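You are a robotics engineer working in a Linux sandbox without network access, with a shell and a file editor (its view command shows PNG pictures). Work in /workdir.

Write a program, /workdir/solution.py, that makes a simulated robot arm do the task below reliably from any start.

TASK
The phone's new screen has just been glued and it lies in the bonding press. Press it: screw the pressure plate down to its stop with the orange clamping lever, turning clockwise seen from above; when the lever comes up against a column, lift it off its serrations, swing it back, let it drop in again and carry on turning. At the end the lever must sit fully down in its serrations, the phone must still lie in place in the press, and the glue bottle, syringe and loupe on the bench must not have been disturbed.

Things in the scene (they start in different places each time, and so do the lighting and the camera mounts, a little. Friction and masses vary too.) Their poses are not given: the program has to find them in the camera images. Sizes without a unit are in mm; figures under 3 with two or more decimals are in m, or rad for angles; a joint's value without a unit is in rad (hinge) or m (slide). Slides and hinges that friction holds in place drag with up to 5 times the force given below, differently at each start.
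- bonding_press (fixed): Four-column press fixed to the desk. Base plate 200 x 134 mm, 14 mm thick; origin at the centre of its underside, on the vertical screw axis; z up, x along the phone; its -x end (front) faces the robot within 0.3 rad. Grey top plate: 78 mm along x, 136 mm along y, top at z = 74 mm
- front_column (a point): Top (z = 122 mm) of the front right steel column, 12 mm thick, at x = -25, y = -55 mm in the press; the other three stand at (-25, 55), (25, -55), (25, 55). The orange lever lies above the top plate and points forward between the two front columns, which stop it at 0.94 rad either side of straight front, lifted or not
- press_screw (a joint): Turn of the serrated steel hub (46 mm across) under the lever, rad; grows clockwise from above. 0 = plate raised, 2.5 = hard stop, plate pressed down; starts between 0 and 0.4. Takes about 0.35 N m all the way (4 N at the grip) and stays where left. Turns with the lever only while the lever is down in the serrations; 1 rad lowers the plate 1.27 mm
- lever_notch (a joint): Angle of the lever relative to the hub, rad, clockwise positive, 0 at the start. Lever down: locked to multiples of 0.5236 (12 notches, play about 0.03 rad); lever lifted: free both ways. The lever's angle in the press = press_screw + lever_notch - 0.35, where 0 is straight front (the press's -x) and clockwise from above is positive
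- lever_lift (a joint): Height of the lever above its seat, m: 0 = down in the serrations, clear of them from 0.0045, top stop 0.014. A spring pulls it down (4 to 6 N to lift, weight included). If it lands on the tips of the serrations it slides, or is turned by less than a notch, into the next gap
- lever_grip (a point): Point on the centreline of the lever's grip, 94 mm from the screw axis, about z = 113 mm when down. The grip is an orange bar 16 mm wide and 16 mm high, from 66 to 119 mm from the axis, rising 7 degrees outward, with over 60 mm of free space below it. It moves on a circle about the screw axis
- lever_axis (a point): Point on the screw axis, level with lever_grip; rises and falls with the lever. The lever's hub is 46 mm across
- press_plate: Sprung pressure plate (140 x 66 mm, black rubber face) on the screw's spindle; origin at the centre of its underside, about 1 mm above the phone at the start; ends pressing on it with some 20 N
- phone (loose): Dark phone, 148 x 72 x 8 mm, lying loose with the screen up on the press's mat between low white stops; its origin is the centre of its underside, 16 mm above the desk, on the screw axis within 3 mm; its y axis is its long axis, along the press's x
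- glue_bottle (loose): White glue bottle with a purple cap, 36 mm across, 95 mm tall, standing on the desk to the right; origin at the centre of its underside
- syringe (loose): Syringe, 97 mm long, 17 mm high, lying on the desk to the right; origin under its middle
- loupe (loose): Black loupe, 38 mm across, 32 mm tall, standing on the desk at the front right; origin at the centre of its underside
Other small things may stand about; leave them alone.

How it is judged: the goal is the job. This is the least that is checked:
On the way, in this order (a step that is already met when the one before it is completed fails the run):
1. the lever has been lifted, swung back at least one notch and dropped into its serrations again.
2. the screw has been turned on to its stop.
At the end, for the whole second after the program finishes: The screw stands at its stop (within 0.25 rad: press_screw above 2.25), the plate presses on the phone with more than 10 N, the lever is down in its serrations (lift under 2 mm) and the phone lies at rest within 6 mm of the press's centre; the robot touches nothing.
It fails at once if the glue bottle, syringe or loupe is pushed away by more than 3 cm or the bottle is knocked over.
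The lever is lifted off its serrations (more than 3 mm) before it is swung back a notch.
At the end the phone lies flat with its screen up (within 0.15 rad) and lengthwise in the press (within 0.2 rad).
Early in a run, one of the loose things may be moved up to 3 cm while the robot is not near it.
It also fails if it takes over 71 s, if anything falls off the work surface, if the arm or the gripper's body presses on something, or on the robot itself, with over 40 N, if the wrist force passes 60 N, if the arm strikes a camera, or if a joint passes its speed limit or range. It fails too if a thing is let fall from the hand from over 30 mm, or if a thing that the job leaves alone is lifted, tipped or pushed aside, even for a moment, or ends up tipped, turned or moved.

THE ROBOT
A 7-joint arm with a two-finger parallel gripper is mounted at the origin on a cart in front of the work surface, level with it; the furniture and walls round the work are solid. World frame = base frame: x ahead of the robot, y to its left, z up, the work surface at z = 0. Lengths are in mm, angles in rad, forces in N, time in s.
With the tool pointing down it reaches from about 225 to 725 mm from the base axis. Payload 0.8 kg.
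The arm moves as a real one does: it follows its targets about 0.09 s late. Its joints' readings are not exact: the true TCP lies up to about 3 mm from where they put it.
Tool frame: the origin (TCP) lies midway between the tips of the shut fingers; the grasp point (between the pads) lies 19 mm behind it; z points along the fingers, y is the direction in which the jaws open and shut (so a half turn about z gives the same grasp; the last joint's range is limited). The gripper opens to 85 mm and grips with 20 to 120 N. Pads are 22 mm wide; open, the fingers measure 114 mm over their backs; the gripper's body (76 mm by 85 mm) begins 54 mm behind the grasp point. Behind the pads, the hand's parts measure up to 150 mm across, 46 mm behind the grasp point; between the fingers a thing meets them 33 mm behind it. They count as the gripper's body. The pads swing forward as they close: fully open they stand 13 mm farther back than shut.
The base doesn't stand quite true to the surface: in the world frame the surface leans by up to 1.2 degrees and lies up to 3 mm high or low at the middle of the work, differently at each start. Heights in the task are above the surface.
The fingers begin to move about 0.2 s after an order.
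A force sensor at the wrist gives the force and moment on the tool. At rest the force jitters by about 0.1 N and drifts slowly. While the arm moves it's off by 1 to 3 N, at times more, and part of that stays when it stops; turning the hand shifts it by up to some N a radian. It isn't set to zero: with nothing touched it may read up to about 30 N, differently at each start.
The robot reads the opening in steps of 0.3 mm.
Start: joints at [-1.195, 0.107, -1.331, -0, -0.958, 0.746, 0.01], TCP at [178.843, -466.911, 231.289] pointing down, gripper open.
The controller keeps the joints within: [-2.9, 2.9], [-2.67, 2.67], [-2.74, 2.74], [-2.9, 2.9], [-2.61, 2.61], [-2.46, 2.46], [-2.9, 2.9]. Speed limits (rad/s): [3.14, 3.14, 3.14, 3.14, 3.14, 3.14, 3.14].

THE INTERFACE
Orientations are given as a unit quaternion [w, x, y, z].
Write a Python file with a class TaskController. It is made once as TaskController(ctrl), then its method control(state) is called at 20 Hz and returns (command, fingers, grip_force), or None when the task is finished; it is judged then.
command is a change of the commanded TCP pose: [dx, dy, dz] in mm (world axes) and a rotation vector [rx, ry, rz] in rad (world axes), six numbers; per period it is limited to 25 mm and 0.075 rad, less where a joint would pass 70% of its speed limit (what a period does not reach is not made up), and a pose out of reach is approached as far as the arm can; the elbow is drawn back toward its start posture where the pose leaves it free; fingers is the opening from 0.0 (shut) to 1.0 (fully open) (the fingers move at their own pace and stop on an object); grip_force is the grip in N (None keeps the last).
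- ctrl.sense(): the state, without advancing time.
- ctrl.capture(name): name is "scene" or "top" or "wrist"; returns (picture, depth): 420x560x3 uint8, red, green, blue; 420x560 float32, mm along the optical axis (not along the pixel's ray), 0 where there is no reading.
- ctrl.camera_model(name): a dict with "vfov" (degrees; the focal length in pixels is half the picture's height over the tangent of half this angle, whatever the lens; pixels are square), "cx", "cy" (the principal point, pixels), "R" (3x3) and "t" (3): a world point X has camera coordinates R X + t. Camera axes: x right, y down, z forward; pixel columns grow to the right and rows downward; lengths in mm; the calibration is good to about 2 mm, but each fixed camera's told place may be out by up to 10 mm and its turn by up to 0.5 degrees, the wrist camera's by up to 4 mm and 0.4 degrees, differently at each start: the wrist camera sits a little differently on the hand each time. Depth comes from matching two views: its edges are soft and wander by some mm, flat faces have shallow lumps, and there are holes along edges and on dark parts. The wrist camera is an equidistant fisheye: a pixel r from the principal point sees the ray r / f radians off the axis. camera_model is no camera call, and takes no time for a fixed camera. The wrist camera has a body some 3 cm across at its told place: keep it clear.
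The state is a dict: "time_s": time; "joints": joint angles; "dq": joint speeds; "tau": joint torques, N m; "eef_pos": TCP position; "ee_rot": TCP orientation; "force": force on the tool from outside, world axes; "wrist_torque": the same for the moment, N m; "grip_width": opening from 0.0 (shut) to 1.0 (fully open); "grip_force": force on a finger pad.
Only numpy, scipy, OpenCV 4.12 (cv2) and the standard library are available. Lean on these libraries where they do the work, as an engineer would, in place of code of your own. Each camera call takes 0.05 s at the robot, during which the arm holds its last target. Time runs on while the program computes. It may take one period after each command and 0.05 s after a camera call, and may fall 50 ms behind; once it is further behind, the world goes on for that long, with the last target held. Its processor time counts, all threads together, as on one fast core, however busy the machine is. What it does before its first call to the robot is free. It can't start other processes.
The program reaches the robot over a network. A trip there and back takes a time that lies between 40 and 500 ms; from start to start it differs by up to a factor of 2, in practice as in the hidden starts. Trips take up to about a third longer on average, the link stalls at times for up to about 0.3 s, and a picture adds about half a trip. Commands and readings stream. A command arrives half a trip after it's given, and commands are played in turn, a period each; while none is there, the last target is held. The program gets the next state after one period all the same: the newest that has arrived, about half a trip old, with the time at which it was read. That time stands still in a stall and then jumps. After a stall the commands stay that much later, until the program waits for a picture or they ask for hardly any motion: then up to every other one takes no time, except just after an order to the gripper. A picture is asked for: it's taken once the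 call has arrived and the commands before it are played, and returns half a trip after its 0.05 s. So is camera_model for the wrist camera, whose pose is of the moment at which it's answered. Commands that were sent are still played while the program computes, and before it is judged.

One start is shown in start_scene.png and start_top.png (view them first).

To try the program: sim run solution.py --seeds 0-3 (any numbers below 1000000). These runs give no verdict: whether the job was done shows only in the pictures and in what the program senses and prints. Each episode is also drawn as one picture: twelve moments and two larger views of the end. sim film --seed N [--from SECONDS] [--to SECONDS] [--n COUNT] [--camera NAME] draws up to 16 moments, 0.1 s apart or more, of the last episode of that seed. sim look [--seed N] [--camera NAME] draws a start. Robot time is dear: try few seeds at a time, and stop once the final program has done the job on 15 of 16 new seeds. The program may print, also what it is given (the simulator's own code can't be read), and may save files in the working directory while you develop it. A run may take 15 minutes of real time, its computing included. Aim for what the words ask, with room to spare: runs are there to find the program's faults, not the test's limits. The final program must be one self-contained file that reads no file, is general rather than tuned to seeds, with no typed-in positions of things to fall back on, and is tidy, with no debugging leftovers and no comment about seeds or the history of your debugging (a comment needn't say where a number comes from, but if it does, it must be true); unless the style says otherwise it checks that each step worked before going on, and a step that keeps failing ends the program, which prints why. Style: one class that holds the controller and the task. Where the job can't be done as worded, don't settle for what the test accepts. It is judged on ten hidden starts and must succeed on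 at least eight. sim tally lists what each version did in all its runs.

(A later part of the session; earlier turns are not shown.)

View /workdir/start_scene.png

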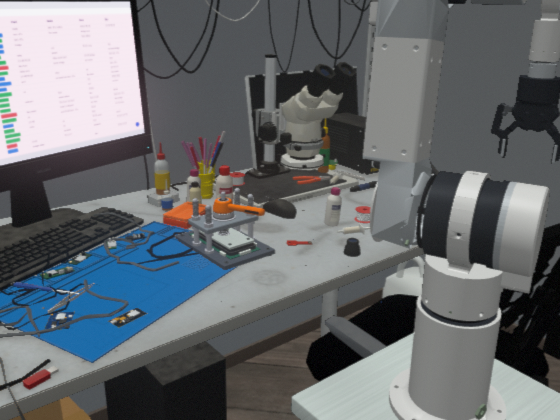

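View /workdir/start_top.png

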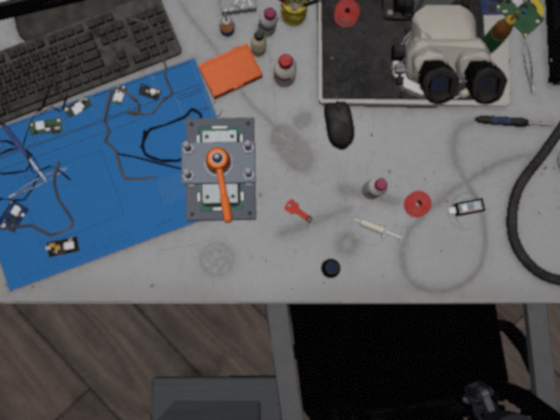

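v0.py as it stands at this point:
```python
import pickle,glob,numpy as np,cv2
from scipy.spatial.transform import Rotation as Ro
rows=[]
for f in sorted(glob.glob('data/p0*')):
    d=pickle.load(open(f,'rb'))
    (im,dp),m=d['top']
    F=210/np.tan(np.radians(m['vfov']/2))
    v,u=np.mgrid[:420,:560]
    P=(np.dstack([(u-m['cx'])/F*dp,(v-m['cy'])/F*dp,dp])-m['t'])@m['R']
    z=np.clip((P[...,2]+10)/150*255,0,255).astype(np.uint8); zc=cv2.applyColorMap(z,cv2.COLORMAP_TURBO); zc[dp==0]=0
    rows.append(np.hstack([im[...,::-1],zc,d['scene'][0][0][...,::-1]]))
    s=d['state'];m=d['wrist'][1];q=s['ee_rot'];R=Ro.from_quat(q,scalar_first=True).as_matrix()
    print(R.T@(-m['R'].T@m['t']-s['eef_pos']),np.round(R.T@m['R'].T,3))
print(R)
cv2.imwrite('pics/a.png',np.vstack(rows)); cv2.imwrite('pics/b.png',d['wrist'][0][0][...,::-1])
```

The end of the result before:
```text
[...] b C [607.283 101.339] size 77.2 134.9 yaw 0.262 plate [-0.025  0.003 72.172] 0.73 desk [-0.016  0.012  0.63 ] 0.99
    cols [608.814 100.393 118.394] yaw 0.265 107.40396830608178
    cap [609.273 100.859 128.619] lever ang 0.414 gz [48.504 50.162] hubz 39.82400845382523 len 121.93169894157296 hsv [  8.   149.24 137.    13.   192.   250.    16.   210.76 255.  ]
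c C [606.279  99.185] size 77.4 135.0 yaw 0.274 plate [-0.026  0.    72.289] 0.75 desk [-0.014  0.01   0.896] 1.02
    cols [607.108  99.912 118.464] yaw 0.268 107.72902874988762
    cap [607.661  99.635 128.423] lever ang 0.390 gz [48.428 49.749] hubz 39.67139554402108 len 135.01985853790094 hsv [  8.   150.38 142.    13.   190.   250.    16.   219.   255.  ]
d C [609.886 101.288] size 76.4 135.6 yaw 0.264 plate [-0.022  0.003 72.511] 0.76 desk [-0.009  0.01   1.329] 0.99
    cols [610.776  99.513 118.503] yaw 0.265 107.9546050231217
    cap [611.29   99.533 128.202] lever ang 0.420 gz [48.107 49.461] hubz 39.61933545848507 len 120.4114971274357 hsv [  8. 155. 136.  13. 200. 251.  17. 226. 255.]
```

```bash
cd /workdir; cat > solution.py <<'E'
"""Screw the bonding press down to its stop with the ratcheting clamping lever.

The top camera finds the press roughly and two wrist views measure it. The hand
then holds the lever's grip from above and moves in cylinder coordinates about
the screw axis: angle (clockwise from straight front), radius and height.
Lengths are in mm, angles in rad, forces in N and times in s.
"""
import cv2
import numpy as np
from scipy.spatial.transform import Rotation

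PERIOD = 0.05
TIME_LIMIT = 67.0

# The press, in its own frame.
PLATE_TOP = 74.0
COLUMN_TOP = 122.0
COLUMNS = np.array([[-25.0, -55.0], [-25.0, 55.0], [25.0, -55.0], [25.0, 55.0]])
COLUMN_ANGLE = 0.94
STOP_ANGLE = 2.5 - 0.35      # lever angle at the screw's stop, before any swing back
NOTCH = np.pi / 6
PLAY = 0.03
HUB_RADIUS = 23.0
GRIP_RADIUS = 94.0
GRIP_HEIGHT = 113.0
GRIP_WIDTH = 16.0
LIFT = 9.0                   # about midway between clear of the teeth and the top stop
LIFT_CLEAR = 6.0
LIFT_SEATED = 1.0

# The hand.
STROKE = 85.0
OPENING = 44.0
GRIP_FORCE = 40.0
GRASP_HEIGHT = GRIP_HEIGHT - 19.0    # TCP height that puts the pads' middle on the grip
VIEW_HEIGHT = 190.0
SIDE_VIEW = 1.3                      # turn of the hand between the two wrist views

# Motion and force.
TURN_SPEED = 0.45
CREEP_SPEED = 0.05
CREEP_ZONE = 0.08            # an expected contact is crept up on from this far away
CONTACT_FORCE = 8.0          # rise over the screw's drag that counts as contact
FORCE_LIMIT = 42.0


class TaskController:
    """Runs the task as a generator that yields one TCP command per period."""

    def __init__(self, ctrl):
        self.ctrl = ctrl
        self.state = ctrl.sense()
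        self.target_pos, self.target_rot = self.hand_pose()
        self.opening = STROKE
        self.wrench_zero = np.zeros(6)
        self.origin = None           # the press's pose in the world
        self.frame = None
        self.seat = None             # height of the hub's top with the lever down
        self.angle = self.radius = self.height = None
        self.steps = self.run()

    def control(self, state):
        self.state = state
        command = next(self.steps, None)
        if command is None:
            return None
        return command, self.opening / STROKE, GRIP_FORCE

    # ------------------------------------------------------------------ task

    def run(self):
        try:
            yield from self.survey()
            yield from self.grasp()
            yield from self.screw_down()
            yield from self.withdraw()
            print("Done: the screw is at its stop and the lever is seated.")
        except RuntimeError as error:
            print(f"Stopped: {error}.")
            yield from self.let_go()

    def survey(self):
        """Measure the press's pose and the lever's angle; end above the grip."""
        hub, heading = self.retry(self.find_lever)
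        self.origin, self.frame = hub, Rotation.from_euler("z", heading)
        views = []
        for angle in (SIDE_VIEW, 0.0):
            yield from self.travel(*self.pose_at(angle, GRIP_RADIUS, VIEW_HEIGHT))
            views.append(self.retry(self.measure_press))
        origins, frames, hands = zip(*views)

        # The camera's mounting error turns with the hand, the press does not.
        system = np.vstack([np.c_[np.eye(2), hand.as_matrix()[:2, :2]] for hand in hands])
        fit = np.linalg.solve(system, np.concatenate([origin[:2] for origin in origins]))
        if np.linalg.norm(fit[2:]) > 10.0:
            raise RuntimeError("the two views of the press disagree")
        self.frame = Rotation.concatenate(frames).mean()
        self.origin = origins[-1]
        angle, self.seat = self.retry(self.measure_lever)
        self.origin = np.r_[fit[:2], origins[-1][2]]
        self.angle, self.radius, self.height = angle, GRIP_RADIUS, VIEW_HEIGHT

    def grasp(self):
        self.opening = OPENING
        yield from self.travel(*self.pose_at(self.angle, self.radius, GRIP_HEIGHT + 25))
        self.height = GRIP_HEIGHT + 25
        yield from self.zero_wrench()
        yield from self.glide(height=GRASP_HEIGHT, duration=1.2, limit=12.0)
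        yield from self.settle()
        yield from self.zero_wrench()
        yield from self.close()

    def close(self):
        self.opening = 0.0
        yield from self.wait_for(lambda: self.state["grip_force"] > GRIP_FORCE / 2,
                                 3.0, "the fingers did not close on the lever")
        yield from self.hold(0.3)
        self.check_held()

    def screw_down(self):
        """Turn until blocked, resetting the lever each time a column is in the way."""
        stop = STOP_ANGLE
        while stop > COLUMN_ANGLE:
            contact = yield from self.turn_to_contact(COLUMN_ANGLE, "the column")
            notches = min(int(np.ceil((stop - COLUMN_ANGLE) / NOTCH)), 3)
            yield from self.reset_lever(contact - PLAY / 2, notches)
            stop -= notches * NOTCH
        yield from self.turn_to_contact(stop + PLAY / 2, "the screw's stop")
        self.stop = stop

    def turn_to_contact(self, expected, what):
        """Turn clockwise until the load rises; return the angle at which it did."""
        loads, start = [], self.angle
        speed = 0.0
        while True:
            reached, load = self.hand_angle(), self.load()
            if start + 0.15 < reached < expected - CREEP_ZONE:
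                loads.append(load)
            if len(loads) > 5 and load > np.median(loads[-20:]) + CONTACT_FORCE:
                break
            if reached > expected + 0.15:
                raise RuntimeError(f"the lever did not come up against {what}")
            self.check_held()
            room = max(expected - CREEP_ZONE - self.angle, 0.0)
            speed = min(speed + 0.05, TURN_SPEED, CREEP_SPEED + np.sqrt(1.2 * room))
            self.angle = min(self.angle + speed * PERIOD,
                             max(self.angle, expected - CREEP_ZONE, reached + 0.02))
            self.comply()
            yield from self.send_cylinder()
        if abs(reached - expected) > 0.12:
            raise RuntimeError(f"the lever jammed {expected - reached:.2f} rad short of {what}")
        yield from self.unload()
        return self.angle

    def unload(self):
        """Ease back until the hand no longer pushes the lever."""
        for _ in range(60):
            if self.load() < 2.0:
                break
            self.angle = max(self.angle - 0.002, min(self.angle, self.hand_angle() - 0.01))
            self.comply()
            yield from self.send_cylinder()
        yield from self.settle()

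    def reset_lever(self, angle, notches):
        """Lift the lever, swing it back by whole notches and seat it again."""
        down = self.height
        yield from self.glide(height=down + LIFT, duration=0.8)
        yield from self.settle()
        lift = self.retry(self.measure_lever)[1] - self.seat
        if lift < LIFT_CLEAR:
            raise RuntimeError("the lever did not lift")
        yield from self.glide(angle=angle - notches * NOTCH, duration=3.0)
        yield from self.settle()
        lift = self.retry(self.measure_lever)[1] - self.seat
        yield from self.glide(height=self.height - lift, duration=1.0)
        yield from self.settle()
        lift = self.retry(self.measure_lever)[1] - self.seat
        if lift > LIFT_SEATED:
            raise RuntimeError("the lever did not seat")

    def withdraw(self):
        yield from self.let_go()
        angle, top = self.retry(self.measure_lever)
        if top - self.seat > LIFT_SEATED:
            raise RuntimeError("the lever is not down in its serrations")
        if abs(angle - self.stop) > 0.12:
            raise RuntimeError("the lever is not where the screw's stop puts it")

    def let_go(self):
        """Open the fingers and rise clear of the press."""
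        self.opening = OPENING
        for _ in range(40):
            if self.state["grip_width"] * STROKE > OPENING - 5:
                break
            yield np.zeros(6)
        rise = np.array([0.0, 0.0, max(VIEW_HEIGHT - self.target_pos[2], 0.0)])
        yield from self.travel(self.target_pos + rise, self.target_rot)

    def check_held(self):
        if abs(self.state["grip_width"] * STROKE - GRIP_WIDTH) > 6.0:
            raise RuntimeError("the lever is not between the fingers")

    # ---------------------------------------------------------------- motion

    def hand_pose(self):
        return (np.array(self.state["eef_pos"]),
                Rotation.from_quat(np.roll(self.state["ee_rot"], -1)))

    def hand_angle(self):
        x, y, _ = self.frame.inv().apply(self.state["eef_pos"] - self.origin)
        return np.arctan2(y, -x)

    def pose_at(self, angle, radius, height):
        """Hand pointing down, jaws across the lever, camera toward the screw axis."""
        turn = self.frame * Rotation.from_euler("z", -angle)
        return (self.origin + turn.apply([-radius, 0.0, height]),
                turn * Rotation.from_euler("x", np.pi))

    def send(self, pos, rot):
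        command = np.r_[pos - self.target_pos, (rot * self.target_rot.inv()).as_rotvec()]
        self.target_pos, self.target_rot = pos, rot
        yield command

    def send_cylinder(self, limit=FORCE_LIMIT):
        force = np.linalg.norm(self.wrench()[:3])
        if force > limit:
            raise RuntimeError(f"the hand met a force of {force:.0f} N")
        if self.state["time_s"] > TIME_LIMIT:
            raise RuntimeError("time ran out")
        yield from self.send(*self.pose_at(self.angle, self.radius, self.height))

    @staticmethod
    def ramp(duration):
        """Fractions of a move, one per period, with a soft start and end."""
        count = max(int(np.ceil(duration / PERIOD)), 1)
        return 0.5 - 0.5 * np.cos(np.pi * np.arange(1, count + 1) / count)

    def travel(self, pos, rot):
        """Move straight through free space, then make up what was not reached."""
        for _ in range(3):
            shift = pos - self.target_pos
            turn = (rot * self.target_rot.inv()).as_rotvec()
            duration = max(0.3 + np.linalg.norm(shift) / 220.0, 0.3 + np.linalg.norm(turn) / 0.9)
            for part in self.ramp(duration):
                yield from self.send(pos - (1 - part) * shift,
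                                     Rotation.from_rotvec((part - 1) * turn) * rot)
            yield from self.settle()
            self.target_pos, self.target_rot = self.hand_pose()
            if (np.linalg.norm(pos - self.target_pos) < 15.0
                    and (rot * self.target_rot.inv()).magnitude() < 0.05):
                return
        raise RuntimeError("the arm could not reach its pose")

    def glide(self, duration, angle=None, height=None, limit=FORCE_LIMIT):
        """Change the angle or the height, giving way along the radius."""
        turn = 0.0 if angle is None else angle - self.angle
        rise = 0.0 if height is None else height - self.height
        for part in np.diff(self.ramp(duration), prepend=0.0):
            self.angle += part * turn
            self.height += part * rise
            self.comply()
            yield from self.send_cylinder(limit)

    def hold(self, duration):
        for _ in range(round(duration / PERIOD)):
            yield np.zeros(6)

    def wait_for(self, condition, timeout, problem):
        for _ in range(round(timeout / PERIOD)):
            if condition():
                return
            yield np.zeros(6)
        raise RuntimeError(problem)

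    def settle(self):
        """Wait until fresh readings show the arm at rest."""
        yield from self.hold(0.2)
        previous, still = self.state, 0
        for _ in range(60):
            yield np.zeros(6)
            elapsed = self.state["time_s"] - previous["time_s"]
            if elapsed > 0:
                moved = np.abs(self.state["joints"] - previous["joints"]).max()
                previous, still = self.state, still + 1 if moved < 0.01 * elapsed else 0
            if still >= 3:
                return

    # ----------------------------------------------------------------- force

    def zero_wrench(self):
        samples = []
        for _ in range(4):
            yield np.zeros(6)
            samples.append(np.r_[self.state["force"], self.state["wrist_torque"]])
        self.wrench_zero = np.mean(samples, axis=0)

    def wrench(self):
        """Force and moment on the hand: x toward the axis, y clockwise, z up."""
        raw = np.r_[self.state["force"], self.state["wrist_torque"]] - self.wrench_zero
        turn = self.frame * Rotation.from_euler("z", -self.hand_angle())
        return turn.inv().apply(raw.reshape(2, 3)).ravel()

    def load(self):
        """The moment that resists clockwise turning, as a force at the grip."""
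        wrench = self.wrench()
        return -wrench[1] + 1000.0 * wrench[5] / GRIP_RADIUS

    def comply(self):
        """Give way to forces along the lever, and to the seat pushing up."""
        along, _, up = self.wrench()[:3]
        self.radius -= 0.01 * (along - np.clip(along, -4.0, 4.0))
        self.height += 0.01 * max(up - 5.0, 0.0)

    # ---------------------------------------------------------------- vision

    @staticmethod
    def retry(measure):
        for _ in range(2):
            try:
                return measure()
            except RuntimeError:
                pass
        return measure()

    def look(self, camera):
        """World points of one picture, and which of them are orange."""
        picture, depth = self.ctrl.capture(camera)
        model = self.ctrl.camera_model(camera)
        focal = depth.shape[0] / 2 / np.tan(np.radians(model["vfov"]) / 2)
        rows, cols = np.nonzero(depth > 0)
        rays = np.c_[cols - model["cx"], rows - model["cy"]] / focal
        if camera == "wrist":
            off_axis = np.maximum(np.linalg.norm(rays, axis=1, keepdims=True), 1e-9)
            rays *= np.tan(off_axis) / off_axis
        points = np.c_[rays, np.ones(len(rays))] * depth[rows, cols, None]
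        hsv = cv2.cvtColor(picture, cv2.COLOR_RGB2HSV)
        orange = cv2.inRange(hsv, (4, 110, 50), (24, 255, 255))[rows, cols] > 0
        return (points - model["t"]) @ model["R"], orange

    @staticmethod
    def enough(points, count, what):
        if len(points) < count:
            raise RuntimeError(f"{what} could not be seen")
        return points

    def find_lever(self):
        """Rough foot of the screw axis, and the heading from the grip toward it."""
        points, orange = self.look("top")
        raised = points[orange & (np.abs(points[:, 2] - GRIP_HEIGHT) < 28)]
        plate = points[~orange & (np.abs(points[:, 2] - PLATE_TOP) < 14)]
        self.enough(raised, 100, "the lever")
        # The hub is the widest orange patch at lever height.
        close = np.linalg.norm(raised[:, None, :2] - raised[None, :, :2], axis=2) < HUB_RADIUS
        hub = raised[close[close.sum(axis=1).argmax()], :2].mean(axis=0)
        self.enough(plate[np.linalg.norm(plate[:, :2] - hub, axis=1) < 70], 300, "the top plate")
        reach = np.linalg.norm(raised[:, :2] - hub, axis=1)
        grip = self.enough(raised[(reach > 50) & (reach < 125), :2], 30, "the lever's grip")
        inward = hub - np.median(grip, axis=0)
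        return np.r_[hub, 0.0], np.arctan2(inward[1], inward[0])

    def fit_plate(self, points):
        """The top plate's points, its upward normal and its middle."""
        reach = np.linalg.norm(points[:, :2] - self.origin[:2], axis=1)
        plate = points[(reach > HUB_RADIUS + 6) & (reach < 100)
                       & (np.abs(points[:, 2] - self.origin[2] - PLATE_TOP) < 15)]
        self.enough(plate, 1000, "the top plate")
        normal, middle = np.array([0.0, 0.0, 1.0]), np.median(plate, axis=0)
        for tolerance in (4.0, 2.5, 2.0):
            flat = self.enough(plate[np.abs((plate - middle) @ normal) < tolerance],
                               1000, "the top plate")
            middle = flat.mean(axis=0)
            normal = np.linalg.eigh(np.cov(flat.T))[1][:, 0]
            normal *= np.sign(normal[2])
        return flat, normal, middle

    def measure_press(self):
        """The press's pose from its top plate and column tops, and the hand's turn."""
        points, orange = self.look("wrist")
        points = points[~orange]
        plate, normal, middle = self.fit_plate(points)
        tilt = Rotation.from_rotvec(np.cross([0.0, 0.0, 1.0], normal))
        outline = tilt.inv().apply(plate - middle)[:, :2].astype(np.float32)
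        centre, _, degrees = cv2.minAreaRect(outline)
        yaw = np.radians((degrees + 45) % 90 - 45)

        local = tilt.inv().apply(points - middle)
        tops = local[np.abs(local[:, 2] - (COLUMN_TOP - PLATE_TOP)) < 6, :2]
        guesses = Rotation.from_euler("z", yaw).as_matrix()[:2, :2] @ COLUMNS.T
        found = np.array([
            self.enough(tops[np.linalg.norm(tops - guess, axis=1) < 14], 20, "a column").mean(axis=0)
            for guess in guesses.T + centre])
        centre = found.mean(axis=0)
        spin, residual = Rotation.align_vectors(np.c_[found - centre, np.zeros(4)],
                                                np.c_[COLUMNS, np.zeros(4)])
        if residual > 8.0:
            raise RuntimeError("the columns do not match the press")
        return middle + tilt.apply(np.r_[centre, -PLATE_TOP]), tilt * spin, self.target_rot

    def measure_lever(self):
        """The lever's angle, and the height of its hub's top over the top plate."""
        points, orange = self.look("wrist")
        _, normal, middle = self.fit_plate(points[~orange])
        lever = points[orange]
        over_plate = (lever - middle) @ normal
        local = self.frame.inv().apply(lever - self.origin)
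        reach = np.linalg.norm(local[:, :2], axis=1)
        raised = (over_plate > 20) & (over_plate < 70)
        hub = self.enough(over_plate[raised & (reach < HUB_RADIUS - 3)], 100, "the lever's hub")
        grip = self.enough(local[raised & (reach > 60) & (reach < 115)], 100, "the lever's grip")
        return np.median(np.arctan2(grip[:, 1], -grip[:, 0])), np.median(hub)
E
cat > mkdbg.py <<'E'
import sys
src=open('/workdir/solution.py').read()
src+='''

import pickle
_B=TaskController
class TaskController(_B):
    def __init__(s,c):
        s.log=[];s.pics=[]
        class W:
            def sense(w): return c.sense()
            def camera_model(w,n):
                m=c.camera_model(n); s.pics[-1].append(m); return m
            def capture(w,n):
                r=c.capture(n); s.pics.append([n,r]); return r
        _B.__init__(s,W())
    def measure_lever(s):
        r=_B.measure_lever(s); print('t %.1f lever ang %.3f top %.2f'%(s.state['time_s'],r[0],r[1]),'lift',None if s.seat is None else round(r[1]-s.seat,2),'hand %.3f'%s.hand_angle(),'r',s.radius and round(s.radius,1),'h',s.height and round(s.height,1)); return r
    def turn_to_contact(s,e,w):
        n=len(s.log)
        r=yield from _B.turn_to_contact(s,e,w)
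        L=np.array([x[1:] for x in s.log[n:]])
        print('t %.1f'%s.state['time_s'],w,'exp %.3f maxang %.3f ret %.3f drag %.1f peak %.1f'%(e,L[:,1].max(),r,np.median(L[:,4]),L[:,4].max())); return r
    def control(s,st):
        r=_B.control(s,st)
        if s.angle is not None:
            s.log.append([st['time_s'],s.angle,s.hand_angle(),s.radius,s.height,s.load(),*s.wrench(),st['grip_width']*85,st['grip_force'],s.frame.inv().apply(st['eef_pos']-s.origin)[2]])
        if r is None:
            k='%d_%d'%tuple(s.origin[:2]); print('id',k,'yaw %.2f'%s.frame.as_rotvec()[2])
            pickle.dump((s.log,s.pics),open('/workdir/data/r_%s.pkl'%k,'wb'))
        return r
'''
exec(sys.argv[1] if len(sys.argv)>1 else '')
open('/workdir/dbg.py','w').write(src)
E
python3 mkdbg.py; sim run dbg.py --seeds 1-2
```

```text
seed 1: ran (70.25 s, 0.07 s of it while the program computed)
  peaks (forces smoothed over 0.04 s; joint_speed as a share of its limit): {'wrist_N': 8.09, 'joint_speed': 0.42}
  printed:
    t 7.1 lever ang -0.133 top 39.77 lift None hand -0.009 r None h None
    Stopped: time ran out.
    id 607_98 yaw 0.26
seed 2: ran (6.52 s, 0.11 s of it while the program computed)
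  peaks (forces smoothed over 0.04 s; joint_speed as a share of its limit): {'wrist_N': 0.68, 'joint_speed': 0.25}
  printed:
    Stopped: a column could not be seen.
    id 592_-38 yaw -0.01
seed 1 drawn, picture: /workdir/pics/film_8_1.png
seed 2 drawn, picture: /workdir/pics/film_8_2.png
2 run
```

```bash
cd /workdir; cat > lg.py <<'E'
import pickle,sys,numpy as np
np.set_printoptions(precision=3,suppress=True,linewidth=200)
log,pics=pickle.load(open('data/r_%s.pkl'%sys.argv[1],'rb'))
L=np.array(log);t0,t1,k=float(sys.argv[2]),float(sys.argv[3]),int(sys.argv[4])
print('t cmd ang r h load Fx Fy Fz Tx Ty Tz w gf z')
for r in L[(L[:,0]>=t0)&(L[:,0]<=t1)][::k]: print('%.2f %.3f %.3f | %.1f %.1f | %5.1f | %5.1f %5.1f %5.1f | %.2f %.2f %.2f | %.1f %.0f %.1f'%tuple(r))
E
python3 lg.py 607_98 7 20 4; python3 - <<'E'
import pickle,cv2,numpy as np
log,pics=pickle.load(open('data/r_592_-38.pkl','rb'))
print(len(pics))
cv2.imwrite('pics/a.png',np.hstack([p[1][0][...,::-1] for p in pics[1:3]]))
E
```

View /workdir/pics/a.png

View /workdir/pics/film_8_1.png

```text
t cmd ang r h load Fx Fy Fz Tx Ty Tz w gf z
7.07 -0.133 0.015 | 94.0 190.0 |   5.1 |   0.2  -6.2  -2.8 | -0.01 0.05 -0.11 | 84.9 0 189.5
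7.96 -0.133 0.013 | 94.0 190.0 |   4.9 |  -0.2  -6.0  -2.1 | 0.00 0.06 -0.10 | 84.9 0 189.2
8.15 -0.133 -0.039 | 94.0 190.0 |   5.6 |  -0.5  -6.7  -2.5 | -0.00 0.05 -0.10 | 70.7 0 170.0
8.36 -0.133 -0.119 | 94.0 190.0 |   5.1 |  -1.4  -6.2  -3.8 | -0.04 0.02 -0.10 | 44.2 0 140.4
8.56 -0.133 -0.133 | 94.0 190.0 |   4.6 |  -1.1  -5.7  -2.3 | -0.01 0.03 -0.10 | 43.9 0 137.3
8.76 -0.133 -0.134 | 94.0 190.0 |   4.8 |  -0.7  -5.9  -2.7 | -0.02 0.02 -0.10 | 43.9 0 137.2
8.95 -0.133 -0.134 | 94.0 138.0 |   4.7 |  -1.3  -5.7  -3.1 | -0.01 0.04 -0.10 | 43.9 0 137.2
9.16 -0.133 -0.135 | 94.0 137.3 |   0.2 |  -0.0  -0.2   0.2 | -0.01 -0.00 -0.01 | 43.9 0 137.4
9.36 -0.133 -0.133 | 94.0 131.6 |   0.1 |  -0.1  -0.1   0.4 | -0.00 -0.00 -0.00 | 43.9 0 138.0
9.56 -0.133 -0.138 | 94.0 121.7 |  -0.2 |   0.6   0.1   0.9 | -0.01 -0.01 -0.00 | 43.9 0 135.6
9.76 -0.133 -0.132 | 94.0 110.3 |   0.2 |  -0.0  -0.1   0.4 | -0.00 0.00 0.00 | 43.9 0 123.2
9.96 -0.133 -0.131 | 94.0 100.4 |   0.1 |  -0.2  -0.2  -0.3 | 0.00 0.01 -0.01 | 43.9 0 111.3
10.16 -0.133 -0.131 | 94.0 94.7 |   0.2 |  -0.1  -0.3   0.4 | -0.01 -0.00 -0.00 | 43.9 0 101.3
10.36 -0.133 -0.131 | 94.0 94.0 |   0.2 |   0.2  -0.2   0.2 | -0.00 0.00 -0.00 | 43.9 0 95.5
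10.56 -0.133 -0.132 | 94.0 94.0 |   0.1 |   0.2  -0.0   0.2 | -0.00 -0.01 0.00 | 43.9 0 94.9
10.76 -0.133 -0.133 | 94.0 94.0 |   0.1 |   0.1  -0.1   0.1 | -0.00 0.00 -0.01 | 43.9 0 94.8
10.96 -0.133 -0.134 | 94.0 94.0 |  -0.1 |   0.2   0.1   0.1 | 0.01 -0.00 -0.00 | 43.9 0 94.8
11.16 -0.133 -0.134 | 94.0 94.0 |   0.1 |   0.2  -0.0  -0.2 | 0.00 0.00 0.00 | 41.6 0 94.8
11.36 -0.133 -0.135 | 94.0 94.0 |   0.4 |   0.0  -0.5   0.4 | -0.04 0.05 -0.01 | 15.3 45 94.8
11.56 -0.133 -0.135 | 94.0 94.0 |   0.1 |  -0.2  -0.5   0.3 | -0.08 0.03 -0.03 | 15.3 45 94.8
11.76 -0.118 -0.135 | 94.0 94.0 |   0.1 |  -0.1  -0.3   0.5 | -0.03 -0.00 -0.02 | 15.3 45 94.8
11.96 -0.063 -0.121 | 94.0 94.0 |   0.5 |  -0.7  -0.3   2.5 | 0.01 0.02 0.02 | 15.3 45 94.6
12.16 0.024 -0.070 | 94.0 94.0 |   1.9 |  -1.3  -0.7   2.5 | -0.12 0.10 0.11 | 15.3 45 94.5
12.36 0.114 -0.008 | 94.0 94.0 |  11.6 |  -1.4  -3.9   2.1 | -0.62 0.13 0.72 | 15.3 46 94.5
12.56 0.204 0.082 | 94.0 94.0 |  11.3 |  -1.1  -3.9   2.8 | -0.63 0.09 0.70 | 15.3 46 94.4
12.76 0.294 0.173 | 94.0 94.0 |  11.6 |  -1.2  -3.9   2.9 | -0.60 -0.04 0.73 | 15.3 46 94.3
12.96 0.384 0.262 | 94.0 94.0 |  11.3 |   0.7  -3.3   2.7 | -0.55 -0.19 0.75 | 15.3 46 94.2
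13.16 0.474 0.352 | 94.0 94.0 |  11.5 |  -0.3  -3.5   2.5 | -0.52 -0.18 0.76 | 15.3 46 94.1
13.36 0.564 0.441 | 94.0 94.0 |  11.7 |   0.5  -3.4   2.7 | -0.49 -0.19 0.78 | 15.3 46 94.1
13.56 0.654 0.531 | 94.0 94.0 |  12.1 |   0.1  -3.6   3.3 | -0.43 -0.17 0.80 | 15.3 46 94.0
13.75 0.744 0.616 | 94.0 94.0 |  12.0 |   0.6  -3.2   3.2 | -0.41 -0.15 0.83 | 15.3 46 94.0
13.96 0.818 0.710 | 94.0 94.0 |  11.1 |  -0.6  -2.6   3.8 | -0.39 -0.15 0.80 | 15.3 46 93.9
14.16 0.860 0.785 | 94.0 94.0 |  11.3 |  -0.2  -2.8   4.4 | -0.39 -0.16 0.80 | 15.3 46 93.9
14.36 0.860 0.836 | 94.0 94.0 |  12.1 |  -0.1  -3.7   3.4 | -0.50 -0.20 0.78 | 15.3 46 94.0
14.56 0.869 0.849 | 94.0 94.0 |  11.3 |   0.2  -3.4   2.4 | -0.55 -0.23 0.74 | 15.3 46 94.1
14.76 0.879 0.859 | 94.0 94.0 |  11.5 |   0.5  -3.9   2.2 | -0.64 -0.22 0.71 | 15.3 46 94.2
14.96 0.889 0.871 | 94.0 94.0 |  12.2 |   0.6  -4.8   2.0 | -0.74 -0.25 0.69 | 15.3 46 94.3
15.16 0.899 0.882 | 94.0 94.0 |  12.4 |   0.9  -5.3   1.9 | -0.83 -0.26 0.66 | 15.3 46 94.3
15.36 0.909 0.894 | 94.0 94.0 |  11.7 |   1.4  -5.3   1.5 | -0.89 -0.30 0.60 | 15.3 45 94.4
15.53 0.919 0.903 | 94.0 94.0 |  11.8 |   1.2  -5.5   1.2 | -0.93 -0.30 0.59 | 15.3 45 94.4
15.76 0.929 0.911 | 94.0 94.0 |  11.9 |   0.9  -5.4   1.1 | -0.91 -0.30 0.61 | 15.3 45 94.4
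15.96 0.939 0.920 | 94.0 94.0 |  12.5 |   1.1  -5.8   1.6 | -0.94 -0.31 0.62 | 15.3 45 94.4
16.16 0.949 0.931 | 94.0 94.0 |  11.7 |   1.3  -5.5   1.4 | -0.92 -0.34 0.59 | 15.3 45 94.4
16.36 0.959 0.941 | 94.0 94.0 |  12.0 |   1.3  -5.6   1.5 | -0.91 -0.33 0.60 | 15.3 45 94.4
16.56 0.966 0.946 | 94.0 94.0 |  14.3 |   1.5  -6.5   1.7 | -1.02 -0.37 0.74 | 15.3 46 94.4
16.76 0.966 0.946 | 94.0 94.0 |  17.5 |   1.7  -7.8   2.6 | -1.15 -0.41 0.92 | 15.3 46 94.4
16.96 0.966 0.946 | 94.0 94.0 |  18.0 |   1.8  -7.9   2.5 | -1.17 -0.40 0.95 | 15.3 47 94.4
17.15 0.967 0.947 | 94.0 94.0 |  18.1 |   1.7  -7.9   2.6 | -1.18 -0.40 0.95 | 15.3 47 94.4
17.36 0.967 0.947 | 94.0 94.0 |  18.1 |   1.7  -8.0   2.7 | -1.17 -0.40 0.95 | 15.3 47 94.4
17.56 0.967 0.946 | 94.0 94.0 |  18.2 |   1.6  -8.1   2.6 | -1.18 -0.39 0.95 | 15.3 47 94.4
17.76 0.967 0.946 | 94.0 94.0 |  18.1 |   1.6  -8.0   2.6 | -1.17 -0.39 0.95 | 15.3 47 94.4
17.96 0.967 0.946 | 94.0 94.0 |  18.1 |   1.6  -8.0   2.5 | -1.19 -0.40 0.96 | 15.3 47 94.4
18.16 0.967 0.946 | 94.0 94.0 |  18.2 |   1.6  -8.1   2.6 | -1.18 -0.39 0.95 | 15.3 47 94.4
18.36 0.967 0.946 | 94.0 94.0 |  18.2 |   1.5  -8.0   2.6 | -1.18 -0.39 0.95 | 15.3 47 94.4
18.56 0.967 0.946 | 94.0 94.0 |  18.3 |   1.6  -8.2   2.5 | -1.18 -0.39 0.95 | 15.3 47 94.4
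18.76 0.967 0.946 | 94.0 94.0 |  18.3 |   1.7  -8.2   2.7 | -1.18 -0.39 0.96 | 15.3 47 94.4
18.96 0.967 0.947 | 94.0 94.0 |  18.2 |   1.7  -8.1   2.7 | -1.19 -0.39 0.95 | 15.3 47 94.4
19.15 0.967 0.946 | 94.0 94.0 |  18.2 |   1.6  -8.2   2.6 | -1.19 -0.39 0.95 | 15.3 47 94.4
19.36 0.967 0.946 | 94.0 94.0 |  18.2 |   1.5  -8.1   2.6 | -1.20 -0.39 0.95 | 15.3 47 94.4
19.56 0.967 0.947 | 94.0 94.0 |  18.3 |   1.6  -8.2   2.7 | -1.19 -0.38 0.95 | 15.3 47 94.4
19.76 0.967 0.946 | 94.0 94.0 |  18.2 |   1.6  -8.1   2.7 | -1.19 -0.38 0.95 | 15.3 47 94.4
19.96 0.967 0.947 | 94.0 94.0 |  18.3 |   1.5  -8.2   2.7 | -1.19 -0.39 0.95 | 15.3 47 94.4
4
```

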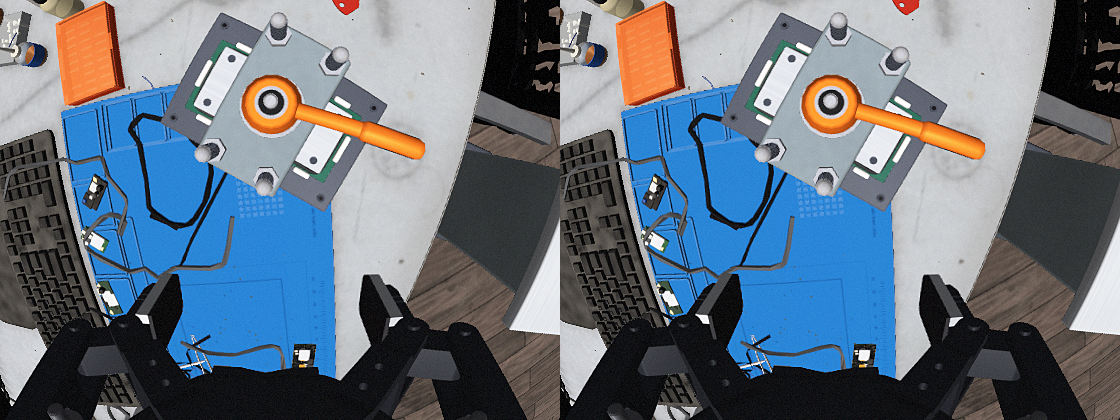

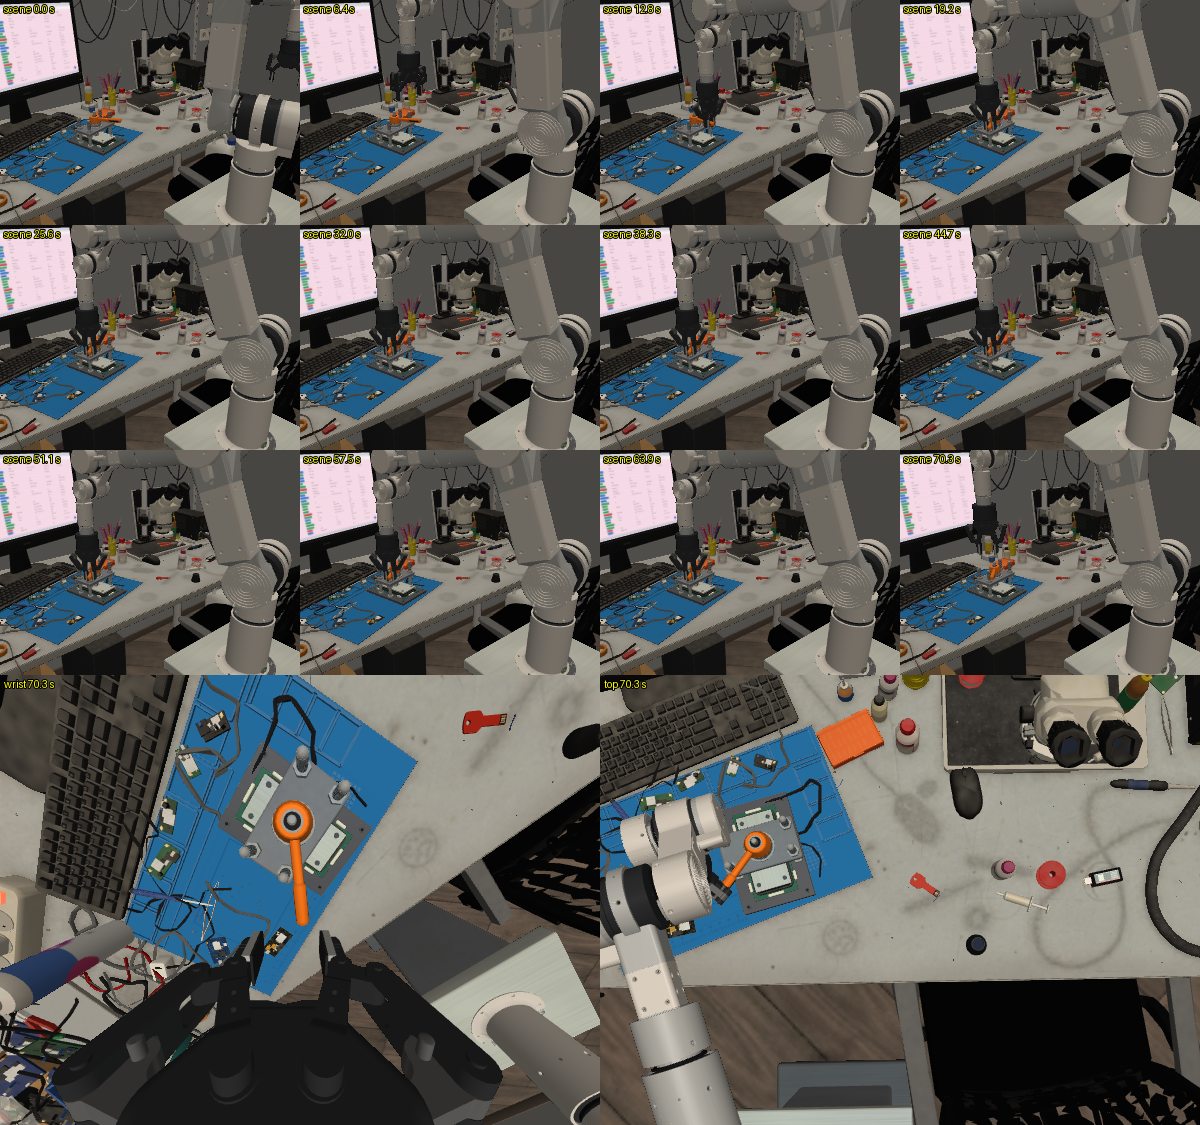

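```bash
cd /workdir; cat > off.py <<'E'
import pickle,cv2,numpy as np,sys
from solution import *
np.set_printoptions(precision=3,suppress=True,linewidth=200)
class C:
    def sense(s): return dict(eef_pos=np.zeros(3),ee_rot=np.array([0,1.,0,0]))
    def capture(s,n): return s.p[1]
    def camera_model(s,n): return s.p[2]
def mk(k):
    log,pics=pickle.load(open('data/r_%s.pkl'%k,'rb'));c=C();t=TaskController(c);c.p=pics[0]
    t.origin,h=t.find_lever();t.frame=Rotation.from_euler('z',h);return t,c,pics
E
python3 - <<'E'
from off import *
t,c,pics=mk('592_-38');print(t.origin)
c.p=pics[1];P,o=t.look('wrist');pl,n,m=t.fit_plate(P[~o]);print(n,m,cv2.minAreaRect((pl-m)[:,:2].astype(np.float32)))
im=np.zeros((600,600,3),np.uint8)
for q,col in((pl,(255,255,255)),(P[~o&(abs(P[:,2]-m[2]-48)<6)],(0,0,255))):
    u=np.clip(((q-m)[:,:2]*2.5+300).astype(int),0,599);im[u[:,0],u[:,1]]=col
c.p=pics[0];P,o=t.look('top')
im2=np.zeros((600,600,3),np.uint8);q=P[P[:,2]>-20];q=q[np.argsort(q[:,2])]
u=np.clip(np.c_[(1000-q[:,0])/2,(600-q[:,1])/2].astype(int),0,599)
im2[u[:,0],u[:,1]]=cv2.applyColorMap(np.clip(q[:,2]+5,0,255).astype(np.uint8),cv2.COLORMAP_TURBO)[:,0]
cv2.imwrite('pics/a.png',np.hstack([im,im2]))
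q=P[(P[:,2]>70)&(P[:,1]>120)];print(q[np.argsort(np.linalg.norm(q[:,:2]-[520,200],axis=1))[:500:50]])
E
```

View /workdir/pics/a.png

```text
[592.911 -38.377   0.   ]
[ 0.005 -0.015  1.   ] [593.038 -36.079  73.565] ((-28.392364501953125, 2.1975250244140625), (142.25860595703125, 131.36135864257812), 75.8890609741211)
[[880.254 325.046 197.606]
 [896.693 282.03  177.206]
 [881.076 337.716 178.828]
 [897.385 286.026 202.071]
 [900.105 276.142 173.17 ]
 [887.295 325.725 167.351]
 [905.8   248.124 175.122]
 [879.779 348.747 164.533]
 [881.487 346.813 164.857]
 [891.946 320.29  191.748]]
```

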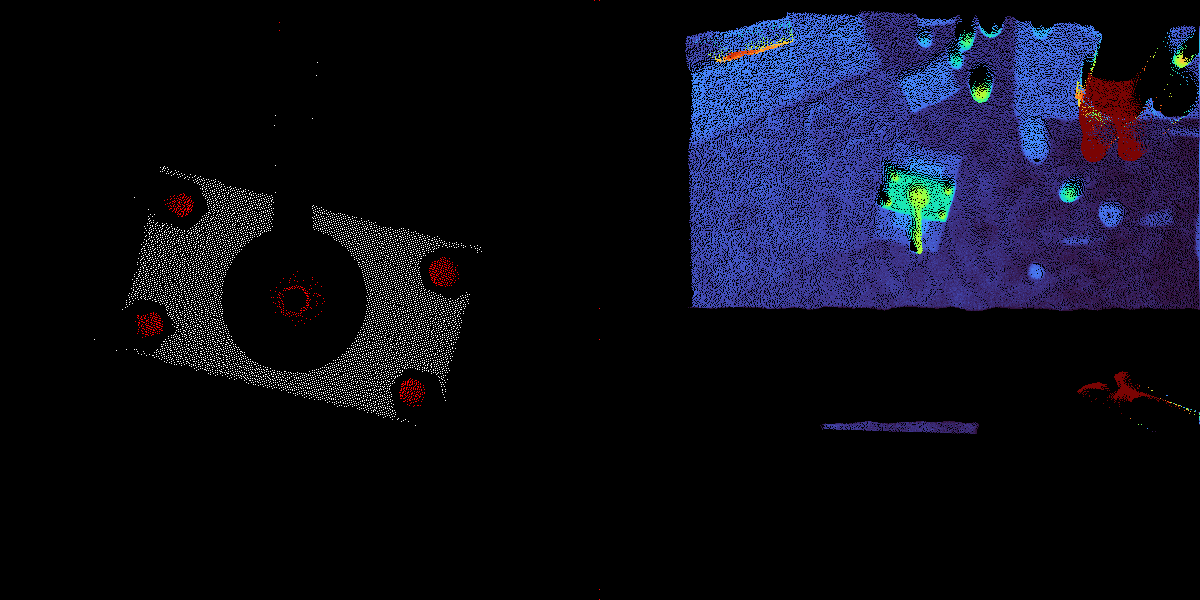

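```bash
cd /workdir; cat > ed.py <<'E'
s=open('solution.py').read()
def between(a,b,new):
    global s
    i=s.index(a);j=s.index(b,i);s=s[:i]+new+s[j:]
def rep(a,b):
    global s
    assert s.count(a)==1,a
    s=s.replace(a,b)
rep("VIEW_HEIGHT = 190.0\n","HOVER_HEIGHT = GRIP_HEIGHT + 25.0\nVIEW_HEIGHT = 195.0\nVIEW_RADIUS = 70.0                   # puts the wrist camera about over the screw axis\n")
rep("CONTACT_FORCE = 8.0 ","CREEP_LEAD = 0.05            # most that a creeping command runs ahead of the readings\nCONTACT_ZONE = 0.12          # a contact must lie this near to where it is expected\nCONTACT_FORCE = 8.0 ")
rep("        self.origin = None  ","        self.mount_error = np.zeros(3)   # of the wrist camera, in the tool frame\n        self.origin = None  ")
between("    def run(self):","    def let_go(self):",'''    def run(self):
        try:
            yield from self.survey()
            yield from self.grasp()
            stop = yield from self.screw_down()
            yield from self.let_go()
            self.check_result(stop)
            print("Done: the screw is at its stop and the lever is seated.")
        except RuntimeError as error:
            print(f"Stopped: {error}.")
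            yield from self.let_go()

    def survey(self):
        """Measure the press's pose and the lever's angle from above."""
        self.origin, self.frame = self.retry(self.find_lever)
        views = []
        for angle in (SIDE_VIEW, 0.0):
            yield from self.travel(*self.pose_at(angle, VIEW_RADIUS, VIEW_HEIGHT))
            views.append((*self.retry(self.measure_press), self.target_rot))
        origins, frames, hands = zip(*views)

        # The camera's mounting error turns with the hand, the press does not.
        system = np.vstack([np.c_[np.eye(2), hand.as_matrix()[:2, :2]] for hand in hands])
        fit = np.linalg.solve(system, np.concatenate([origin[:2] for origin in origins]))
        if np.linalg.norm(fit[2:]) > 10.0:
            raise RuntimeError("the two views of the press disagree")
        self.mount_error = np.r_[fit[2:], 0.0]
        self.origin = np.r_[fit[:2], np.mean(origins, axis=0)[2]]
        self.frame = Rotation.concatenate(frames).mean()
        self.angle, self.seat = self.retry(self.measure_lever)
        yield from self.hold(0.1)
        self.target_pos, self.target_rot = self.hand_pose()

    def grasp(self):
        """Come down over the lever's grip and close on it."""
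        self.opening = OPENING
        self.radius, self.height = GRIP_RADIUS, HOVER_HEIGHT
        yield from self.travel(*self.pose_at(self.angle, self.radius, self.height))
        yield from self.zero_wrench()
        yield from self.glide(1.3, height=GRASP_HEIGHT, limit=15.0)
        yield from self.zero_wrench()
        self.opening = 0.0
        for _ in range(60):
            yield from self.hold(PERIOD)
            if self.state["grip_force"] > GRIP_FORCE / 2:
                break
        yield from self.hold(0.3)
        self.check_held()

    def screw_down(self):
        """Turn to the column, reset the lever, turn to the stop; return its angle."""
        contact = yield from self.turn_to_contact(COLUMN_ANGLE, "the column")
        notches = np.ceil((STOP_ANGLE - COLUMN_ANGLE) / NOTCH)
        yield from self.lift_lever()
        gap = contact - PLAY - notches * NOTCH
        yield from self.glide(3.0, angle=gap)
        yield from self.seat_lever(gap)
        return (yield from self.turn_to_contact(STOP_ANGLE - notches * NOTCH + PLAY,
                                                "the screw's stop"))

    def turn_to_contact(self, expected, what):
        """Turn clockwise until the load rises, ease off, and return the lever's angle."""
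        creep_from = expected - CREEP_ZONE
        drags, start, speed = [], self.angle, 0.0
        while True:
            self.check_held()
            reached, load = self.hand_angle(), self.load()
            if start + 0.15 < reached < creep_from:
                drags.append(load)
            rise = load - np.median(drags[-20:]) if len(drags) > 5 else 0.0
            if abs(reached - expected) < CONTACT_ZONE and rise > CONTACT_FORCE:
                break
            if rise > 2 * CONTACT_FORCE:
                raise RuntimeError(f"the lever jammed before {what}")
            if reached > expected + CONTACT_ZONE:
                raise RuntimeError(f"the lever did not come up against {what}")
            room = max(creep_from - self.angle, 0.0)
            speed = min(speed + 0.05, TURN_SPEED, CREEP_SPEED + np.sqrt(1.2 * room))
            self.angle = min(self.angle + speed * PERIOD,
                             max(self.angle, creep_from, reached + CREEP_LEAD))
            yield from self.send_cylinder()
        yield from self.glide(0.5, angle=reached - PLAY)
        return self.retry(self.measure_lever)[0]

    def lift_lever(self):
        """Raise the lever until the camera shows it clear of the serrations."""
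        lift = self.measure_lift()
        for _ in range(3):
            yield from self.glide(0.8, height=self.height + LIFT - lift)
            lift = self.measure_lift()
            if lift > LIFT_CLEAR:
                return
        raise RuntimeError("the lever does not lift off its serrations")

    def seat_lever(self, gap):
        """Lower the lever into the gap; if it lands on a tooth, try to either side."""
        for nudge in (0.06, -0.06, None):
            yield from self.glide(1.2, height=self.height - self.measure_lift())
            if self.measure_lift() < LIFT_SEATED:
                return
            if nudge is not None:
                yield from self.lift_lever()
                yield from self.glide(0.5, angle=gap + nudge)
        raise RuntimeError("the lever does not drop into its serrations")

    def check_result(self, stop):
        angle, top = self.retry(self.measure_lever)
        if top - self.seat > LIFT_SEATED:
            raise RuntimeError("the lever is not down in its serrations")
        if abs(angle - stop) > CONTACT_ZONE:
            raise RuntimeError("the lever did not stay at the screw's stop")

''')
rep('''                break
            yield np.zeros(6)
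        rise = np.array([0.0, 0.0, max(VIEW_HEIGHT - self.target_pos[2], 0.0)])
        yield from self.travel(self.target_pos + rise, self.target_rot)
''','''                break
            yield from self.hold(PERIOD)
        rise = np.array([0.0, 0.0, max(VIEW_HEIGHT - self.target_pos[2], 0.0)])
        yield from self.sweep(self.target_pos + rise, self.target_rot)
''')
rep('''    def send_cylinder(self, limit=FORCE_LIMIT):
''','''    def send_cylinder(self, limit=FORCE_LIMIT):
        """Command the present angle, radius and height, guarded by force and time."""
''')
rep('''            raise RuntimeError("time ran out")
''','''            raise RuntimeError("time ran out")
        self.comply()
''')
between("    def travel(self","    # ----------------------------------------------------------------- force",'''    def sweep(self, pos, rot):
        """Move straight through free space."""
        shift = pos - self.target_pos
        turn = (rot * self.target_rot.inv()).as_rotvec()
        duration = 0.3 + max(np.linalg.norm(shift) / 220.0, np.linalg.norm(turn) / 0.9)
        for part in self.ramp(duration):
            yield from self.send(pos - (1 - part) * shift,
                                 Rotation.from_rotvec((part - 1) * turn) * rot)
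        yield from self.settle()

    def travel(self, pos, rot):
        """Move to a pose in free space, making up whatever was not reached."""
        for _ in range(4):
            yield from self.sweep(pos, rot)
            at, turned = self.hand_pose()
            if np.linalg.norm(pos - at) < 2.5 and (rot * turned.inv()).magnitude() < 0.02:
                return
            self.target_pos, self.target_rot = at, turned
        raise RuntimeError("the arm could not reach its pose")

    def glide(self, duration, angle=None, height=None, limit=FORCE_LIMIT):
        """Change the angle about the screw axis or the height along it."""
        turn = 0.0 if angle is None else angle - self.angle
        rise = 0.0 if height is None else height - self.height
        for part in np.diff(self.ramp(duration), prepend=0.0):
            self.angle += part * turn
            self.height += part * rise
            yield from self.send_cylinder(limit)
        yield from self.settle()

    def hold(self, duration):
        for _ in range(round(duration / PERIOD)):
            yield np.zeros(6)

    def settle(self):
        """Wait until all commands are played and fresh readings show the arm at rest."""
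        self.ctrl.camera_model("wrist")      # is answered only after the queued commands
        previous, still = self.state, 0
        for _ in range(40):
            yield from self.hold(PERIOD)
            elapsed = self.state["time_s"] - previous["time_s"]
            if elapsed > 0:
                moved = np.abs(self.state["joints"] - previous["joints"]).max()
                previous, still = self.state, still + 1 if moved < 0.01 * elapsed else 0
            if still >= 2:
                return

''')
rep('''            yield np.zeros(6)
            samples''','''            yield from self.hold(PERIOD)
            samples''')
rep('''        return (points - model["t"]) @ model["R"], orange
''','''        points = (points - model["t"]) @ model["R"]
        if camera == "wrist":
            points -= self.target_rot.apply(self.mount_error)
        return points, orange
''')
rep('''"""Rough foot of the screw axis, and the heading from the grip toward it."""''','''"""Rough foot of the screw axis, and a frame with x from the grip toward it."""''')
rep("np.r_[hub, 0.0], np.arctan2(inward[1], inward[0])",'np.r_[hub, 0.0], Rotation.from_euler("z", np.arctan2(inward[1], inward[0]))')
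between("    def measure_press(self):","    def measure_lever(self):",'''    def measure_press(self):
        """The press's origin and frame, from its top plate and its column tops."""
        points, orange = self.look("wrist")
        points = points[~orange]
        plate, normal, middle = self.fit_plate(points)
        level = Rotation.from_rotvec(np.cross(normal, [0.0, 0.0, 1.0]))
        local = level.apply(points - middle)
        tops = local[np.abs(local[:, 2] - (COLUMN_TOP - PLATE_TOP)) < 6] * [1.0, 1.0, 0.0]

        # The plate's short side runs along the press's x and seeds the column search.
        short = np.linalg.eigh(np.cov(plate[:, :2].T))[1][:, 0]
        spin = Rotation.from_euler("z", np.arctan(short[1] / short[0]))
        centre = np.zeros(3)
        for reach in (22.0, 10.0):
            near = [tops[np.linalg.norm(tops - guess, axis=1) < reach]
                    for guess in spin.apply(COLUMNS) + centre]
            found = np.array([self.enough(top, 20, "a column").mean(axis=0) for top in near])
            centre = found.mean(axis=0)
            spin, residual = Rotation.align_vectors(found - centre, COLUMNS)
        if residual > 8.0:
            raise RuntimeError("the columns do not match the press")
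        return middle + level.inv().apply(centre - [0.0, 0.0, PLATE_TOP]), level.inv() * spin

''')
rep("COLUMNS = np.array([[-25.0, -55.0], [-25.0, 55.0], [25.0, -55.0], [25.0, 55.0]])","COLUMNS = np.array([[x, y, 0.0] for x in (-25.0, 25.0) for y in (-55.0, 55.0)])")
s+='''
    def measure_lift(self):
        return self.retry(self.measure_lever)[1] - self.seat
'''
open('solution.py','w').write(s)
E
python3 ed.py; sed -i "s/t.origin,h=t.find_lever();t.frame=Rotation.from_euler('z',h)/t.origin,t.frame=t.find_lever()/" off.py
sed -i "s/if s.angle is not None:/if s.radius is not None:/" mkdbg.py
python3 - <<'E'
from off import *
for k in('592_-38','607_98'):
  t,c,pics=mk(k)
  for p in pics[1:3]:
    c.p=p;o,f=t.measure_press();print(o,f.as_rotvec())
E
python3 mkdbg.py; sim run dbg.py --seeds 1-2
```

```text
[591.692 -35.596  -0.43 ] [ 0.015  0.007 -0.253]
[591.762 -35.487  -0.366] [ 0.015  0.008 -0.253]
[608.143 101.56   -1.719] [0.006 0.021 0.265]
[608.245 101.488  -1.717] [0.005 0.021 0.268]
seed 1: ran (37.73 s, 0.06 s of it while the program computed)
  peaks (forces smoothed over 0.04 s; joint_speed as a share of its limit): {'wrist_N': 14.7, 'joint_speed': 0.41}
  printed:
    t 7.1 lever ang -0.130 top 39.84 lift None hand 0.048 r None h None
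    t 18.0 lever ang 0.916 top 39.95 lift 0.11 hand 0.922 r 94.0 h 94.0
    t 18.0 the column exp 0.940 maxang 0.949 ret 0.916 drag 11.9 peak 23.1
    t 18.0 lever ang 0.916 top 39.96 lift 0.12 hand 0.922 r 94.0 h 94.0
    t 19.6 lever ang 0.917 top 47.36 lift 7.52 hand 0.921 r 93.8 h 102.9
    t 23.2 lever ang -0.692 top 47.16 lift 7.32 hand -0.687 r 93.8 h 102.9
    t 24.8 lever ang -0.695 top 40.85 lift 1.01 hand -0.689 r 93.8 h 95.6
    t 24.8 lever ang -0.694 top 40.54 lift 0.7 hand -0.689 r 93.8 h 95.6
    t 26.3 lever ang -0.690 top 47.62 lift 7.78 hand -0.684 r 93.8 h 103.9
    t 27.4 lever ang -0.631 top 48.34 lift 8.5 hand -0.626 r 93.8 h 103.9
    t 29.0 lever ang -0.636 top 42.74 lift 2.9 hand -0.631 r 93.8 h 95.4
    t 29.0 lever ang -0.637 top 42.68 lift 2.84 hand -0.631 r 93.8 h 95.4
    t 30.5 lever ang -0.629 top 43.25 lift 3.41 hand -0.623 r 93.8 h 101.6
    t 31.7 lever ang -0.628 top 48.08 lift 8.24 hand -0.622 r 93.8 h 107.2
    t 32.8 lever ang -0.742 top 49.03 lift 9.19 hand -0.736 r 93.8 h 107.2
    t 34.4 lever ang -0.745 top 41.87 lift 2.03 hand -0.739 r 93.8 h 98.0
    Stopped: the lever does not drop into its serrations.
    id 606_98 yaw 0.27
seed 2: ran (36.48 s, 0.17 s of it while the program computed)
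  peaks (forces smoothed over 0.04 s; joint_speed as a share of its limit): {'wrist_N': 12.69, 'joint_speed': 0.4}
  printed:
    t 6.7 lever ang -0.237 top 39.91 lift None hand -0.207 r None h None
    t 17.1 lever ang 0.926 top 40.04 lift 0.14 hand 0.921 r 94.0 h 94.0
    t 17.1 the column exp 0.940 maxang 0.940 ret 0.926 drag 7.4 peak 17.6
    t 17.1 lever ang 0.926 top 40.03 lift 0.13 hand 0.921 r 94.0 h 94.0
    t 18.9 lever ang 0.923 top 46.80 lift 6.9 hand 0.915 r 93.9 h 102.9
    t 22.6 lever ang -0.668 top 47.75 lift 7.85 hand -0.672 r 93.8 h 102.9
    t 24.2 lever ang -0.671 top 40.81 lift 0.9 hand -0.677 r 93.8 h 95.1
    t 33.0 lever ang 0.676 top 40.38 lift 0.47 hand 0.671 r 93.8 h 95.1
    t 33.0 the screw's stop exp 0.609 maxang 0.711 ret 0.676 drag 7.7 peak 18.3
    t 34.9 lever ang 0.613 top 39.96 lift 0.05 hand 0.675 r 93.8 h 95.1
    Done: the screw is at its stop and the lever is seated.
    id 594_-37 yaw -0.25
seed 1 drawn, picture: /workdir/pics/film_10_1.png
seed 2 drawn, picture: /workdir/pics/film_10_2.png
2 run
```

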